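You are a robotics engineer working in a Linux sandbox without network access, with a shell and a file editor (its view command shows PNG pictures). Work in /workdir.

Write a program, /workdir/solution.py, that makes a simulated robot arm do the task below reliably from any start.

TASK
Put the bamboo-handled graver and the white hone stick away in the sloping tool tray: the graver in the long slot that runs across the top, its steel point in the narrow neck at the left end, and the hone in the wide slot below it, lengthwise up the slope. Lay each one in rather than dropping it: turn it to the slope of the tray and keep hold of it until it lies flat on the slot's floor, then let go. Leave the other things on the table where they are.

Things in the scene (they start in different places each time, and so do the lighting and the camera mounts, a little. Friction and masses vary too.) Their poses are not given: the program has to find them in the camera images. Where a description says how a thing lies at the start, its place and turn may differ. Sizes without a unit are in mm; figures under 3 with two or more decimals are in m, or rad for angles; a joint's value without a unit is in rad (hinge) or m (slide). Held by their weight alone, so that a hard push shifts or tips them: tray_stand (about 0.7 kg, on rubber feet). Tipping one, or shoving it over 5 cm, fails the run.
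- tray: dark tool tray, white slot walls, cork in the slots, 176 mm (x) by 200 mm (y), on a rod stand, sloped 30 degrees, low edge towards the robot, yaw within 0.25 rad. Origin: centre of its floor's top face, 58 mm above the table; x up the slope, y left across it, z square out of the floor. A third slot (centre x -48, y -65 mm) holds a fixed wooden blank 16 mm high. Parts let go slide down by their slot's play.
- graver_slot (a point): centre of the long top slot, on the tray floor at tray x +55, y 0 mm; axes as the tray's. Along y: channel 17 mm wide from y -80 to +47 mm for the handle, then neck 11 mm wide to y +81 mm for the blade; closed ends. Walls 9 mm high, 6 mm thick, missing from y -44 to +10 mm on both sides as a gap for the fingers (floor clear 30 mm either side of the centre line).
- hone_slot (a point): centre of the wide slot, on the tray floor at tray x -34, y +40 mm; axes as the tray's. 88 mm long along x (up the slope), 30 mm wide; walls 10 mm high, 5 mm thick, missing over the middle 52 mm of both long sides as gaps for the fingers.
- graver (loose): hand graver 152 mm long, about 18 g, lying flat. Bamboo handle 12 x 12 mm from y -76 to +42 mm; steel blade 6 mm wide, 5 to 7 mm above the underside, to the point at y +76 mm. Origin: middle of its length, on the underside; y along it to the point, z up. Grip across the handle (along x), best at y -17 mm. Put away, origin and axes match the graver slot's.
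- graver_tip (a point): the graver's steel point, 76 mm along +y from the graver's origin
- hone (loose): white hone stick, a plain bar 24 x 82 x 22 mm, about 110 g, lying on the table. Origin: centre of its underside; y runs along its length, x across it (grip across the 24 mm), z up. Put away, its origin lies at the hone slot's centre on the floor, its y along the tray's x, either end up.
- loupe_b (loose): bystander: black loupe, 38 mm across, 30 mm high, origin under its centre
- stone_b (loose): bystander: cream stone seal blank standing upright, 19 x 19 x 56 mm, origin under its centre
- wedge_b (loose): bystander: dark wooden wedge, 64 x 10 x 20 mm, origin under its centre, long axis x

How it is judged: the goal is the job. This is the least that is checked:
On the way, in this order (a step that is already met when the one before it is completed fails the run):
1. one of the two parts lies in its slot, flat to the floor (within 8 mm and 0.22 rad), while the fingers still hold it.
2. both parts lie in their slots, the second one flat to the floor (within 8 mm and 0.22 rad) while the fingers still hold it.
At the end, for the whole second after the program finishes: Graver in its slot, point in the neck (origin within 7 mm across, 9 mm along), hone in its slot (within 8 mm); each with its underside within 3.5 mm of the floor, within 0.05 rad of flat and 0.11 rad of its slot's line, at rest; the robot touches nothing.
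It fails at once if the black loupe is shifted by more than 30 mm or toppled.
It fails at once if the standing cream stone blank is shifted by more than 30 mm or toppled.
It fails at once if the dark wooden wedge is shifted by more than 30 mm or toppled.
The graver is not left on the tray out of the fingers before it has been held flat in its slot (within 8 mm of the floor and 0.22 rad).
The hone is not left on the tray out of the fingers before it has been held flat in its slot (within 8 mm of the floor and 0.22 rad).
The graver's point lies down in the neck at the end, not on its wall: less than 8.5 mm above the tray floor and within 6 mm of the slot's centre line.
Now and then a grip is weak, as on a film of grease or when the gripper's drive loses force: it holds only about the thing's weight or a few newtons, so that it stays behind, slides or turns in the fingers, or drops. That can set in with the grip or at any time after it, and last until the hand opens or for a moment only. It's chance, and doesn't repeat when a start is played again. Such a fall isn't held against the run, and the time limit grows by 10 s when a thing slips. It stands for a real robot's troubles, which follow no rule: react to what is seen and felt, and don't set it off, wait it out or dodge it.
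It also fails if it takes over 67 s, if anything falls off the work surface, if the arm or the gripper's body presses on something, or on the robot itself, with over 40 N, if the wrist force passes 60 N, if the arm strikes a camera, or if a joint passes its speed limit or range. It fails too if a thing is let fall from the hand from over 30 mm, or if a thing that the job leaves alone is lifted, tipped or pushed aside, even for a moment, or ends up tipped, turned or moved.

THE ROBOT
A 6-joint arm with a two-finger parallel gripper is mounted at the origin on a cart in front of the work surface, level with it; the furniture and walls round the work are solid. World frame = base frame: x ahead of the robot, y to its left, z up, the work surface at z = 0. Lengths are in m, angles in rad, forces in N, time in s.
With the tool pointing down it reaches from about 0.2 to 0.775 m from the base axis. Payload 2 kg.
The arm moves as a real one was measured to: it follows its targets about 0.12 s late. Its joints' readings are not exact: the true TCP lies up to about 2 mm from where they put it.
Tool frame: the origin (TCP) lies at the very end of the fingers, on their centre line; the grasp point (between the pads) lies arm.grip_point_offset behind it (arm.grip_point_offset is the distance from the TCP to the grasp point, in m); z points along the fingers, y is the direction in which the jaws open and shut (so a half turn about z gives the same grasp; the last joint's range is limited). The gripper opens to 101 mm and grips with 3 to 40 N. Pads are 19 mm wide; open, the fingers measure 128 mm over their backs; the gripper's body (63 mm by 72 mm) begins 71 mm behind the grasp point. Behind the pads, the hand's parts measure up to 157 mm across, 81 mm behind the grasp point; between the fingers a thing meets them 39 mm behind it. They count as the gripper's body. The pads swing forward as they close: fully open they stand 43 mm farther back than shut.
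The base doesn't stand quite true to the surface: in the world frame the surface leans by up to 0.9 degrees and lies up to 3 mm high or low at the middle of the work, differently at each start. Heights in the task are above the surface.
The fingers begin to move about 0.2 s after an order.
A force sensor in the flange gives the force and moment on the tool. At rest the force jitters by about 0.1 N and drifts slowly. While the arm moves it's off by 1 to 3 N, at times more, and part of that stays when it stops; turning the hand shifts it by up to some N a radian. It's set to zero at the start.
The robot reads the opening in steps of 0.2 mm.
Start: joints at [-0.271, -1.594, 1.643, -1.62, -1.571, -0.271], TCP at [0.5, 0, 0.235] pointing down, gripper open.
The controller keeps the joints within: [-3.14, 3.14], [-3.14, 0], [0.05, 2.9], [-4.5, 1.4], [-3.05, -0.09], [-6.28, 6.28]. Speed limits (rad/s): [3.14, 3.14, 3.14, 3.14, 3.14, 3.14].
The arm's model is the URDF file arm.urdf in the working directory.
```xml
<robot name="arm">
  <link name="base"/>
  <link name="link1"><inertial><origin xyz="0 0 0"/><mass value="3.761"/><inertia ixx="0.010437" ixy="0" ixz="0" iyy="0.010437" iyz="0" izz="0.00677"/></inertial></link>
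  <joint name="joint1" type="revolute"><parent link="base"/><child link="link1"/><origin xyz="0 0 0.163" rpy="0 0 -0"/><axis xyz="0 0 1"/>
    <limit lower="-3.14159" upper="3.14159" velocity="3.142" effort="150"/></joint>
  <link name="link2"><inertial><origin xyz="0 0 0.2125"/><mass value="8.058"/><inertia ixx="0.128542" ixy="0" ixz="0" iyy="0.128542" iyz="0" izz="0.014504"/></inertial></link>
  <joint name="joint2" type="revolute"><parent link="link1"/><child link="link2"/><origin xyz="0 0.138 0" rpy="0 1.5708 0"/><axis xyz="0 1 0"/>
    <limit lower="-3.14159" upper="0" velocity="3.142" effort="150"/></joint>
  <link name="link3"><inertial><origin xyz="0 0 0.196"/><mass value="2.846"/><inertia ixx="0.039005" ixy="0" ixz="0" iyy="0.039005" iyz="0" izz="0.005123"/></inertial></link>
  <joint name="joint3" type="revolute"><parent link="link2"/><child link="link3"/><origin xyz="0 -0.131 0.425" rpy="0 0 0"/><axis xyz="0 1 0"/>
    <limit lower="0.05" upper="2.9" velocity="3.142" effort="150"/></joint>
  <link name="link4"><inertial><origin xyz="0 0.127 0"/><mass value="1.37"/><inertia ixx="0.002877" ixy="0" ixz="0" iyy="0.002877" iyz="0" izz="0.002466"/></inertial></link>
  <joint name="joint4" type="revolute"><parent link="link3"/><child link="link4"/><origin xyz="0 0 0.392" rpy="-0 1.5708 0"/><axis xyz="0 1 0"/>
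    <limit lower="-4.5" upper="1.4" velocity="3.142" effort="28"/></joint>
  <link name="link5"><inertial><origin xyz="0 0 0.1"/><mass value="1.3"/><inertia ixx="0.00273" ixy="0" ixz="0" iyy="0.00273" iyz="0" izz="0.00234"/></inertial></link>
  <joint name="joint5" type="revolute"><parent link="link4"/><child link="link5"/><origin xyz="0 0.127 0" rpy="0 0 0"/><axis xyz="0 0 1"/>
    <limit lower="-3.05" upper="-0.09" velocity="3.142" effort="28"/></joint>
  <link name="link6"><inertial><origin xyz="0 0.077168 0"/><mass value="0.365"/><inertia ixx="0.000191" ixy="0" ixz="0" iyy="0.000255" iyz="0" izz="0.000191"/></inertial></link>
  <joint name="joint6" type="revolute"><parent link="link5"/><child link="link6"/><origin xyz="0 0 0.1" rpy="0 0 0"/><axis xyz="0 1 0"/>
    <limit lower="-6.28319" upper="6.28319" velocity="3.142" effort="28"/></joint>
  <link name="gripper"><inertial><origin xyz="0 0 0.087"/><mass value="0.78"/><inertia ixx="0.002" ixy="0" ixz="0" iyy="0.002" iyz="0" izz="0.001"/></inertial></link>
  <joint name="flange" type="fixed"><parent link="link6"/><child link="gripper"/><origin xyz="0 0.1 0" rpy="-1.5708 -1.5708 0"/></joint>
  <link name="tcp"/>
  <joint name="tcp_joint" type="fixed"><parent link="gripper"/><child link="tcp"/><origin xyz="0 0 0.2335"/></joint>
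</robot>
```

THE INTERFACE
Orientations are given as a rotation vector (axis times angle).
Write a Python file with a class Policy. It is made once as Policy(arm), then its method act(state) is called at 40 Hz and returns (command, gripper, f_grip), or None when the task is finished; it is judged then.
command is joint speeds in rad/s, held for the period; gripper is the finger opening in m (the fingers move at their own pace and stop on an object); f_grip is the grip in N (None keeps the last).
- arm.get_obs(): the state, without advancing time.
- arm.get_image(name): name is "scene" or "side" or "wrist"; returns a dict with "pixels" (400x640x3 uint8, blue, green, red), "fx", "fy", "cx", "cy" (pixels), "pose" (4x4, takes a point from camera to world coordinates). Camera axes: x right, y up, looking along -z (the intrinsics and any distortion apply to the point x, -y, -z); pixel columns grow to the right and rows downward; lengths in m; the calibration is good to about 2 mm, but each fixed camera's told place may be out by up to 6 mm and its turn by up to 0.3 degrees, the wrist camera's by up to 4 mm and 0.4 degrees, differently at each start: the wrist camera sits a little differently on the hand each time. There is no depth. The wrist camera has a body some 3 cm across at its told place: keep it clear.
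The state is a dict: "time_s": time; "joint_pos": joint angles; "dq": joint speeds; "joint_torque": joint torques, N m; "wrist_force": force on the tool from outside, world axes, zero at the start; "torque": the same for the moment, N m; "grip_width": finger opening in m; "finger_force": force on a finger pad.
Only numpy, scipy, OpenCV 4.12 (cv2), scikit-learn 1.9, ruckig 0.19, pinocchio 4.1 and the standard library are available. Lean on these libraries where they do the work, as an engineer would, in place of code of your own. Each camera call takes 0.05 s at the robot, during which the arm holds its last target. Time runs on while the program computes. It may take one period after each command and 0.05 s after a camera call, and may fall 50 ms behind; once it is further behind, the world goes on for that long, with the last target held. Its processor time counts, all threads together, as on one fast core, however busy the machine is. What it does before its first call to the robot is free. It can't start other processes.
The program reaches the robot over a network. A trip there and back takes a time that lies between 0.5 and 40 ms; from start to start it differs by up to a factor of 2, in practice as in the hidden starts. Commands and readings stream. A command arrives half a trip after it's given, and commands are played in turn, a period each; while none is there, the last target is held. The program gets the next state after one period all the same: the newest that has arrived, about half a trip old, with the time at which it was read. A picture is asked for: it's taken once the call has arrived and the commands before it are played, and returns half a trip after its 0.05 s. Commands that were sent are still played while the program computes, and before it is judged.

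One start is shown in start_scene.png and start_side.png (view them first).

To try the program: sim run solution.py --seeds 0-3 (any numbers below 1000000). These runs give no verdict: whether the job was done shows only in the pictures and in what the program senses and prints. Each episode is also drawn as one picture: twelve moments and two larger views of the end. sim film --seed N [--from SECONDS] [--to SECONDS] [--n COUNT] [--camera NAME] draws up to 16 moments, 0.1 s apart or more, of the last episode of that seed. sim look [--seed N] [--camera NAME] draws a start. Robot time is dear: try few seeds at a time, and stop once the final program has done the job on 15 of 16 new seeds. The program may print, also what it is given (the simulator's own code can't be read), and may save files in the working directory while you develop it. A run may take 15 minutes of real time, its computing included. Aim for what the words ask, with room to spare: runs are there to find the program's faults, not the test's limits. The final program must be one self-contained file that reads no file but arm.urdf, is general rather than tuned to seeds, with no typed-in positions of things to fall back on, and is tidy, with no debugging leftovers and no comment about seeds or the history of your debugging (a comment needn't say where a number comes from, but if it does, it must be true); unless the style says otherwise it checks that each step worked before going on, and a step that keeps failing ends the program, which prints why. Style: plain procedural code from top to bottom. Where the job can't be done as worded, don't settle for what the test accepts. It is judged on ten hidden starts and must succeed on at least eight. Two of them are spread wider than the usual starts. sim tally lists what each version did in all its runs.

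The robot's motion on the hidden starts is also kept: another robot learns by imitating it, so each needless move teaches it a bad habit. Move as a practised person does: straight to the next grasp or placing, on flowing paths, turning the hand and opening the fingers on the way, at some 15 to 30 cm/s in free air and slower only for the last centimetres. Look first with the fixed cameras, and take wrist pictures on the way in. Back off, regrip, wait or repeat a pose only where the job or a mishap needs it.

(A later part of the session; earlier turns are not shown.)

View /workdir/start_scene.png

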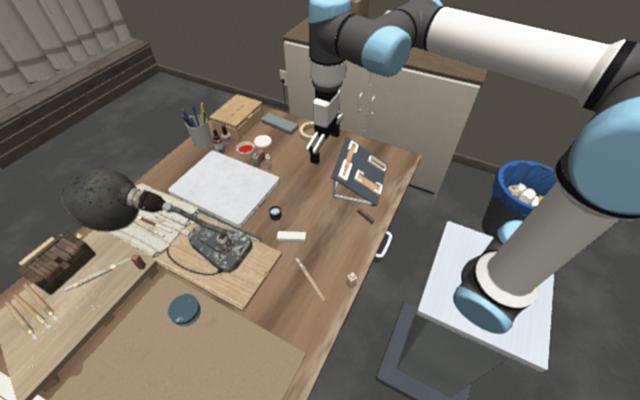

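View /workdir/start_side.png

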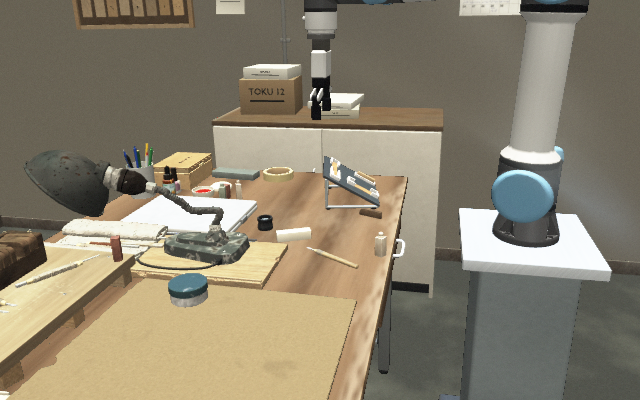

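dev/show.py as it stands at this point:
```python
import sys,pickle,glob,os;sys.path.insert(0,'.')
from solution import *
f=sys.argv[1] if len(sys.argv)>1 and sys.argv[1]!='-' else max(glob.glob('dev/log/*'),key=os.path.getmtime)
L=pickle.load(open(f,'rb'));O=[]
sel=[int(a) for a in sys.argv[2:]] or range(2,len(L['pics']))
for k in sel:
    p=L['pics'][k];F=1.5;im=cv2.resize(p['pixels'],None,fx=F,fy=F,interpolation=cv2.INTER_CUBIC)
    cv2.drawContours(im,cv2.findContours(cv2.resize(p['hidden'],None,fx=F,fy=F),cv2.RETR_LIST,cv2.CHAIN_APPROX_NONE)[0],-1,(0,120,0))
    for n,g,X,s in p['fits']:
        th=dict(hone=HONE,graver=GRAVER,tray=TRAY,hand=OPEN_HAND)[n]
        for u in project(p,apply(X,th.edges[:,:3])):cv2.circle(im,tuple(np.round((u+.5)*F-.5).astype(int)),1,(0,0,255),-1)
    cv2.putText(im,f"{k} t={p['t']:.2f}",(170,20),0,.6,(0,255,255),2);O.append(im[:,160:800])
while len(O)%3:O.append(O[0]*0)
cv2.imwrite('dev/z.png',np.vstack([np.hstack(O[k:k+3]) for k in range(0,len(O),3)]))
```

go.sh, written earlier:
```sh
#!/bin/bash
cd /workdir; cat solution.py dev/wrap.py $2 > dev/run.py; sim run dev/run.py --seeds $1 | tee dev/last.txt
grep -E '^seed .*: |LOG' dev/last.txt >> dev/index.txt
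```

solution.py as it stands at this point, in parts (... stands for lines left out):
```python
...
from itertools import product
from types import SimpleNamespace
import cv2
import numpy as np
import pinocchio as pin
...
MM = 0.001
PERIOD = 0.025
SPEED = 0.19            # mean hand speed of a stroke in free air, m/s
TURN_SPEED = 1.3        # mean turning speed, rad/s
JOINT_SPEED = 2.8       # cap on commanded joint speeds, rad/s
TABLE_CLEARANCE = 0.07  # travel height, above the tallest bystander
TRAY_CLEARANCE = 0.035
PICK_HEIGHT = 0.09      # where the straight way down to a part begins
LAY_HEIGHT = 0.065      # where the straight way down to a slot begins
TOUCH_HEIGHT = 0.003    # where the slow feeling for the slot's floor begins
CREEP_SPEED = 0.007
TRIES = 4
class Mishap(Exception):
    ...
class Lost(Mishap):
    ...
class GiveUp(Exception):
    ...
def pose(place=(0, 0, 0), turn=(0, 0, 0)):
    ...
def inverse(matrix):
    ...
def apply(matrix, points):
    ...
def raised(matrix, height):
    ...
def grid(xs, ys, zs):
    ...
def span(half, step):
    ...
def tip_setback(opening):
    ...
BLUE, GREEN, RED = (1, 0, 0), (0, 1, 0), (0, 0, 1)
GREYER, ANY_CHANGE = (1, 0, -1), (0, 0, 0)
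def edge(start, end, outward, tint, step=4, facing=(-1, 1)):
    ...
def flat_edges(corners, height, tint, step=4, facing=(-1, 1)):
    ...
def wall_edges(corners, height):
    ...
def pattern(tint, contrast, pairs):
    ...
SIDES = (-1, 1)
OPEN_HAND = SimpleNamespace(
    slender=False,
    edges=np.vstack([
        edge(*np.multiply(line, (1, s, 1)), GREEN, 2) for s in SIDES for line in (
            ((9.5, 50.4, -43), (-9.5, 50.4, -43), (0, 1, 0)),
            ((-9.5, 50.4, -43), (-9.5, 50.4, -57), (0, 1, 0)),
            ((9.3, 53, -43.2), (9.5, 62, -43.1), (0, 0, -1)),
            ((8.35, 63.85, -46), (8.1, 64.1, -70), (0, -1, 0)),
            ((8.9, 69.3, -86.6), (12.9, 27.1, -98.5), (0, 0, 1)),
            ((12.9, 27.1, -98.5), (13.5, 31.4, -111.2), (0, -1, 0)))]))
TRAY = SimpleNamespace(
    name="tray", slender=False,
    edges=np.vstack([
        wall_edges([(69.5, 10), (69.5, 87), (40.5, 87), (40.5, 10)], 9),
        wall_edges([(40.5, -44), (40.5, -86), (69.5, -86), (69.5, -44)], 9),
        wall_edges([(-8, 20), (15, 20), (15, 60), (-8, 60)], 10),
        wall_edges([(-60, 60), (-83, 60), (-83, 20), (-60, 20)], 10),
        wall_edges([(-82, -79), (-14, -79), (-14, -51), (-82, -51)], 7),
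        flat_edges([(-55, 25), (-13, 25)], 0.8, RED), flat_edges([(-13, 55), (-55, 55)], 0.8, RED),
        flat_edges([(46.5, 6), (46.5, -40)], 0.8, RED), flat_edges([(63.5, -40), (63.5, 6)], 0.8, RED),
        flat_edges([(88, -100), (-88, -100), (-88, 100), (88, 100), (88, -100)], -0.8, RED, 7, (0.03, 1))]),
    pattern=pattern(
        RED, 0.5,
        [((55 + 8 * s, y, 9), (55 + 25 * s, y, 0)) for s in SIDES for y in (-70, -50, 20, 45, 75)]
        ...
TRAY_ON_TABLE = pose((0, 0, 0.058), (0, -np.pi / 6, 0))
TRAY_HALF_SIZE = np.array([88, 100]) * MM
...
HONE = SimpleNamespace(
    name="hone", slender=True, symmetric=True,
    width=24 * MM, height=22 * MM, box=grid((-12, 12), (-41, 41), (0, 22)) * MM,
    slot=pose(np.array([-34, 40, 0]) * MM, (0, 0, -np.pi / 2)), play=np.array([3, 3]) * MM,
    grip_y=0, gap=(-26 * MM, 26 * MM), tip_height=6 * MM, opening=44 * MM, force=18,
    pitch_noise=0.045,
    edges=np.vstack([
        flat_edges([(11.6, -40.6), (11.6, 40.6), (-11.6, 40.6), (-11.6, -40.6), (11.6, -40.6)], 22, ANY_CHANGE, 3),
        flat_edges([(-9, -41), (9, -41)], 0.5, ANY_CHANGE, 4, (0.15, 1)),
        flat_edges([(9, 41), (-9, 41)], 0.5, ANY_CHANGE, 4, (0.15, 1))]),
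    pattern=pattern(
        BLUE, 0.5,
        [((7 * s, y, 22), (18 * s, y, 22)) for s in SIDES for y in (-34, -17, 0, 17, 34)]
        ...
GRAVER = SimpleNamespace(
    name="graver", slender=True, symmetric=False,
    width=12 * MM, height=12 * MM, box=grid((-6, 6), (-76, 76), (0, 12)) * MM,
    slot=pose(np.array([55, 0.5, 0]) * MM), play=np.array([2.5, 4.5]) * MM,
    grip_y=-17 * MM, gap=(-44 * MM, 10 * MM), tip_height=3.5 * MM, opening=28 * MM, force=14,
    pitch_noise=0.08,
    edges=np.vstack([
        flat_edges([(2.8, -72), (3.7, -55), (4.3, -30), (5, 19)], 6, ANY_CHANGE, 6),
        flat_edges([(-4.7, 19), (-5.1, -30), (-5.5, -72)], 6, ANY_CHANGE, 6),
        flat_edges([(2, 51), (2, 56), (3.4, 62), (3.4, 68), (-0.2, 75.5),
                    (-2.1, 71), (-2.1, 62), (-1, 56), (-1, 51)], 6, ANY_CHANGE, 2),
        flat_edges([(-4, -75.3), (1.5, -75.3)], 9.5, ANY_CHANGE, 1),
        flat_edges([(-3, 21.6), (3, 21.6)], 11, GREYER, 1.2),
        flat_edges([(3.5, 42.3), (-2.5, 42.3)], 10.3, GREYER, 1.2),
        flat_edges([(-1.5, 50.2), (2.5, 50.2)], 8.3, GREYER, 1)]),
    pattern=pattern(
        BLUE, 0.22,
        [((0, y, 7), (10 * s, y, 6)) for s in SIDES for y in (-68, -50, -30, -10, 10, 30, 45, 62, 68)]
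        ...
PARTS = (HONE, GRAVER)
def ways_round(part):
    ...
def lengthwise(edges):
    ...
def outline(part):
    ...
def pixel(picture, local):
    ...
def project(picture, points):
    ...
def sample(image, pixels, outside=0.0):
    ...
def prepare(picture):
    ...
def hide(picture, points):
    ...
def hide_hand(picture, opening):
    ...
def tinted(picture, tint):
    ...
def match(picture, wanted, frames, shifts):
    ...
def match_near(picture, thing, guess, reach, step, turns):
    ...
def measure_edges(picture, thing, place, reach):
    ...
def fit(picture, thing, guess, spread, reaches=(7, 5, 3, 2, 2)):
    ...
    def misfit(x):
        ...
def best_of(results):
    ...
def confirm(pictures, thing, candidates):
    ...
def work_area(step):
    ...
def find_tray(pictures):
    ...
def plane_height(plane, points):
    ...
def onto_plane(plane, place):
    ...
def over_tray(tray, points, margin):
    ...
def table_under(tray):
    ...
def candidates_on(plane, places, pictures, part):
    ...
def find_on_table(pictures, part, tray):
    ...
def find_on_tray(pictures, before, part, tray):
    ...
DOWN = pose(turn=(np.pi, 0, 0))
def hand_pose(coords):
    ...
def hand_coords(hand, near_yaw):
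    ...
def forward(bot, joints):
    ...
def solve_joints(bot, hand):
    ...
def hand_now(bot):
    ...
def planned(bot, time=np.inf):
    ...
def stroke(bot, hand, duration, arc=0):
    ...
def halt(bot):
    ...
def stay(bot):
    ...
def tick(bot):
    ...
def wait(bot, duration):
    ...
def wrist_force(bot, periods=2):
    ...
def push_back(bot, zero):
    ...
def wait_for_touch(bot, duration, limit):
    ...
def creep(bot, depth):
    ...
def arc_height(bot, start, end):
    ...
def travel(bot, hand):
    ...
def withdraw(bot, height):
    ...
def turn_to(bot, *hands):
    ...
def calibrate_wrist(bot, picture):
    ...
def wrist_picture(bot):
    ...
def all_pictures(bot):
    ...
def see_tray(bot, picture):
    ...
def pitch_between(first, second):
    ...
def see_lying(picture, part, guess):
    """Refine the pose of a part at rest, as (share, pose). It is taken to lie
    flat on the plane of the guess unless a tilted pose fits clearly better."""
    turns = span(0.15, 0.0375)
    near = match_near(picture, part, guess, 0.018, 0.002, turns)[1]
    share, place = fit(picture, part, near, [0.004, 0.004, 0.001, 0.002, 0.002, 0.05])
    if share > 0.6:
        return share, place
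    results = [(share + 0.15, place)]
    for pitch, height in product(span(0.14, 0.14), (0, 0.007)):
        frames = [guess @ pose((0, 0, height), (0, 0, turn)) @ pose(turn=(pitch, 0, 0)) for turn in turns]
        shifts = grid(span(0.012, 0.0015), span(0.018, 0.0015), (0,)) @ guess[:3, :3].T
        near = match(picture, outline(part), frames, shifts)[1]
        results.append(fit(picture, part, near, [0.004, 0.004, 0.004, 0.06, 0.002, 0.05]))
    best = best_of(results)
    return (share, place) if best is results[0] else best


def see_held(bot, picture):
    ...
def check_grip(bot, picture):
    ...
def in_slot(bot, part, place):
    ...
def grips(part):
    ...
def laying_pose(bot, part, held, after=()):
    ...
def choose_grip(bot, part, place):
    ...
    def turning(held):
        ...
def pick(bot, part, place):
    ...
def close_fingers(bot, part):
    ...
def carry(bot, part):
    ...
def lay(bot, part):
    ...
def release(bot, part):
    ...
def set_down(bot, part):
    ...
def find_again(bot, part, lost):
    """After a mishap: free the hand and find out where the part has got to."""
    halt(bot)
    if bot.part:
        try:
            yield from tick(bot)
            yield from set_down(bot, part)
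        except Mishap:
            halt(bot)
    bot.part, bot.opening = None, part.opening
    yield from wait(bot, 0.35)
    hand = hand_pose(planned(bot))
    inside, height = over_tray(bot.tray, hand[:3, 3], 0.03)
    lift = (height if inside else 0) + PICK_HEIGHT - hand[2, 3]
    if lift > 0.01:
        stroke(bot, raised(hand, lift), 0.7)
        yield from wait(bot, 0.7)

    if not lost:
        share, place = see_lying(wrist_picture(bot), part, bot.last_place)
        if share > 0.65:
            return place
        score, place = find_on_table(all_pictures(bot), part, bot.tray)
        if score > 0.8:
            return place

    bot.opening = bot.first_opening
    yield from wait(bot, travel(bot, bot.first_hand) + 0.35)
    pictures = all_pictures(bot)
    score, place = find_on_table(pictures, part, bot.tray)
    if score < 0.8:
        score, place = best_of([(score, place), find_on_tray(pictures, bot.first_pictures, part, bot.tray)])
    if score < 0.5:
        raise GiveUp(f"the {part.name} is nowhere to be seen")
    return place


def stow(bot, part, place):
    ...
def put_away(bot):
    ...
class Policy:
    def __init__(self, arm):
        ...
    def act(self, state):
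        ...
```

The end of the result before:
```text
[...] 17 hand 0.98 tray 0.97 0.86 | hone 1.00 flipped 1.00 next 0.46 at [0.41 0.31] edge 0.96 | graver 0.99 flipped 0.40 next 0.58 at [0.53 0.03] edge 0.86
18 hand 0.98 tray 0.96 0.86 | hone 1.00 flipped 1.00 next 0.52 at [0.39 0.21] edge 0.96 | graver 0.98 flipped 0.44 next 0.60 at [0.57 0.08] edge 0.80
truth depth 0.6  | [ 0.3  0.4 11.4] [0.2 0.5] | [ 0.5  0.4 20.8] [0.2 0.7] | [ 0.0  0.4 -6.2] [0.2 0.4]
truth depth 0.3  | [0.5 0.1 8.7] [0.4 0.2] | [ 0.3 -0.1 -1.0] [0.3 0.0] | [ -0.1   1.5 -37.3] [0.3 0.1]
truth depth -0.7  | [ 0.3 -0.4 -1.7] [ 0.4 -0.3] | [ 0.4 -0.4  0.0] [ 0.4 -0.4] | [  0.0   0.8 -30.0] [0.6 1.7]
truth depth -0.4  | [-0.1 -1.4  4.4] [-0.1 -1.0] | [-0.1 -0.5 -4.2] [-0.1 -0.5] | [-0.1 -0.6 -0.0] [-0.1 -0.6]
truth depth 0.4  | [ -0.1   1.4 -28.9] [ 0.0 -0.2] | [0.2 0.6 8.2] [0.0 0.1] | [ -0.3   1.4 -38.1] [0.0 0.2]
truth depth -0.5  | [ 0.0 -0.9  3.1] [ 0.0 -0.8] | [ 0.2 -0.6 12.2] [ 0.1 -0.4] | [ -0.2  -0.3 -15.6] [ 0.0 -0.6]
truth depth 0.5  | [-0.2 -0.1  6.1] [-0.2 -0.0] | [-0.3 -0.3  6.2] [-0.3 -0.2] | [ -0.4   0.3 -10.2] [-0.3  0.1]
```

```bash
cd /workdir; sed -i 's/\[0.004, 0.004, 0.001, 0.002, 0.002, 0.05\]/[0.004, 0.004, 0.0015, 0.002, 0.002, 0.05]/; s/if score > 0.8:/if score > 0.85:/; s/if score < 0.8:/if score < 0.85:/' solution.py
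sed -e "s/edge {see/next at {Y[:2,3]} edge {see/" dev/t2.py > dev/t3.py; python dev/t3.py | grep '^12'
cat > dev/drop.sh <<'E'
#!/bin/bash
# seed  hone-condition graver-condition ticks
cat > /workdir/dev/tamper.py <<X
TS=dict(done=set(),n=0,t0=None)
def tamper(b,st,r):
    if b.part is None: TS['t0']=None
    elif TS['t0'] is None: TS['t0']=b.clock
    if b.part and b.part.name not in TS['done']:
        t=b.clock-TS['t0'];L=inverse(b.tray@b.part.slot)@hand_now(b)@b.held;d=np.linalg.norm(L[:2,3]);h=L[2,3]
        if dict(hone=lambda:$2,graver=lambda:$3)[b.part.name]():
            TS['done'].add(b.part.name);TS['n']=${4:-6};TS['w']=b.part.width+${5:-0.008};print(f"{st['time_s']:.1f} TAMPER",b.part.name)
    if TS['n']>0: TS['n']-=1;return r[0],TS['w'],r[2]
    return r
X
cd /workdir; dev/go.sh $1 dev/tamper.py | cut -c1-140
E
chmod +x dev/drop.sh; dev/drop.sh 2 't>0.0' 't>0.9' 12; dev/drop.sh 6 't>1.0' 'd<0.01 and h<0.06'
```

```text
12 hand 0.99 tray 1.00 0.69 | hone 0.94 flipped 0.94 next 0.68 at [0.39 0.18] next at [0.51 0.11] edge 0.89 | graver 1.00 flipped 0.49 next 0.84 at [0.47 0.06] next at [0.53 0.04] edge 0.90
seed 2: stopped at 16.57 s: the force at the wrist passed 60 N (16.57 s, 0.72 s of it while the program computed)
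  peaks (forces smoothed over 0.04 s; joint_speed as a share of its limit): {'wrist_N': 63.08, 'joint_speed': 0.36}
  printed:
    0.0 find_on_table hone 0.92 [] 0
    0.0 find_on_table graver 0.99 [] 0
    1.5 see_lying hone 0.87 [ -2.5   1.    0.6   0.1   0.  -14.7] [0.87] 1
    2.8 TAMPER hone
    3.2 see_held False [ -20.1  -13.4 -195.9] [0.0, 0.07, 0.13] 20
    Mishap with the hone: it cannot be made out between the fingers.
    4.4 see_lying hone 0.93 [4.5 0.5 0.4 0.1 0.  0.3] [0.93] 1
    5.1 see_lying hone 0.91 [ 0.1 -0.2  0.2  0.1  0.   2. ] [0.91] 1
    6.8 see_held True [ 0.1 -0.5  0. ] [0.96, 0.86] 2
    7.8 see_held True [ 0.2 -0.6  0.1] [0.99, 0.89] 2
    7.8 see_tray [ 483.3 -165.6   55.1] [0.94] 1
    9.0 see_held True [ 0.  -0.2  0.1] [0.9, 0.9] 2
    9.0 in_slot True [-0.   0.1  1.2] [0.9, 0.9] [] 0
    9.9 in_slot True [-0.3 -2.7  1.3] [0.84, 0.88] [] 0
    11.8 see_lying graver 0.88 [-7.  -9.   0.7 -0.1 -0.   9.4] [0.88] 1
    13.6 see_held True [-0.1  0.5  0. ] [0.91, 0.91] 2
    14.0 TAMPER graver
    Mishap with the graver: it slipped out of the fingers.
    15.0 see_lying graver 0.09 [ 14.6 -17.1  -0.   -0.    0.   46.1] [0.09, 0.09, 0.09] 7
    15.0 find_on_table graver 0.88 [] 0
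    16.1 see_lying graver 0.75 [-5.4 -5.8  0.4 -0.  -0.  15.8] [0.75] 1
    Mishap with the graver: the fingers met something on the way down.
seed 2 drawn, picture: /workdir/pics/film_37_2.png
1 run
seed 6: ran (28.16 s, 1.11 s of it while the program computed)
  peaks (forces smoothed over 0.04 s; joint_speed as a share of its limit): {'wrist_N': 11.96, 'joint_speed': 0.8}
  printed:
    0.0 find_on_table hone 1.00 [] 0
    0.0 find_on_table graver 1.00 [] 0
    2.5 see_lying hone 0.73 [-4.5  2.8  1.   0.2 -0.  -6.4] [0.73] 1
    4.2 see_held True [-0.9  2.2  0.3] [1.0, 0.91] 2
    4.8 TAMPER hone
    Mishap with the hone: it slipped out of the fingers.
    5.7 see_lying hone 0.05 [  3.8  11.9   0.5   0.    0.  -73.2] [0.05, 0.06, 0.07] 7
    5.7 find_on_table hone 0.97 [] 0
    6.7 see_lying hone 0.87 [-5.3 -0.3  1.3  0.3  0.   6.8] [0.87] 1
    8.4 see_held True [-1.   1.3  0.2] [0.99, 0.85] 2
    9.8 see_held True [-1.4  1.7  0.3] [0.95, 0.78] 2
    9.8 see_tray [ 508.8 -124.6   59.5] [0.91] 1
    10.8 see_held True [-0.9  0.9  0.3] [0.95, 0.84] 2
    10.8 in_slot True [ 0.  -0.6  1.4] [0.95, 0.84] [] 0
    11.6 in_slot True [ 0.4 -2.1  1.5] [0.86, 0.86] [] 0
    13.2 see_lying graver 0.90 [ -7.3  -6.7   0.8  -0.1  -0.  -24. ] [0.9] 1
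    14.9 see_held True [-0.   0.1  0.1] [0.92, 0.92] 2
    17.0 see_held True [-0.   0.3  0.1] [0.88, 0.86] 2
    17.0 see_tray [ 509.3 -125.    59.9] [0.96] 1
    17.1 TAMPER graver
    Mishap with the graver: it slipped out of the fingers.
    18.6 see_lying graver 0.00 [-10.1 -10.2  -0.   -0.    0.  -19.4] [0.0, 0.0, 0.0] 7
    18.6 find_on_table graver 0.58 [] 0
    20.6 find_on_table graver 0.58 [] 0
    20.6 find_on_tray 0.97 [] 0
    22.1 see_lying graver 0.93 [-2.3 -3.5 -3.2 29.9  0.2 20.9] [0.19, 0.49, 0.44] 7
    23.9 see_held True [-0.3 -2.6 -0. ] [0.89, 0.89] 2
    24.6 see_held True [-0.4 -3.  -0.2] [0.88, 0.85] 2
    24.6 see_tray [ 509.3 -125.    59.9] [0.97] 1
    25.6 see_held True [-0.9 -3.6 -0.1] [0.91, 0.9] 2
    25.6 in_slot True [ 0.1 -0.6  0.8] [0.91, 0.9] [] 0
    26.5 in_slot True [-2.9 -0.8  0.9] [0.56, 0.86] [] 0
    LOG dev/log/15526713.pkl
seed 6 drawn, picture: /workdir/pics/film_38_6.png
1 run
```

```bash
cd /workdir; sim film --seed 2 --from 13.8 --to 16.6 --n 12 --camera wrist; python dev/show.py dev/log/15526713.pkl 5 9 14 16 17 23 24 25 27
```

View /workdir/pics/film_37_2.png

View /workdir/dev/z.png

```text
picture: /workdir/pics/part_0_2.png
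```

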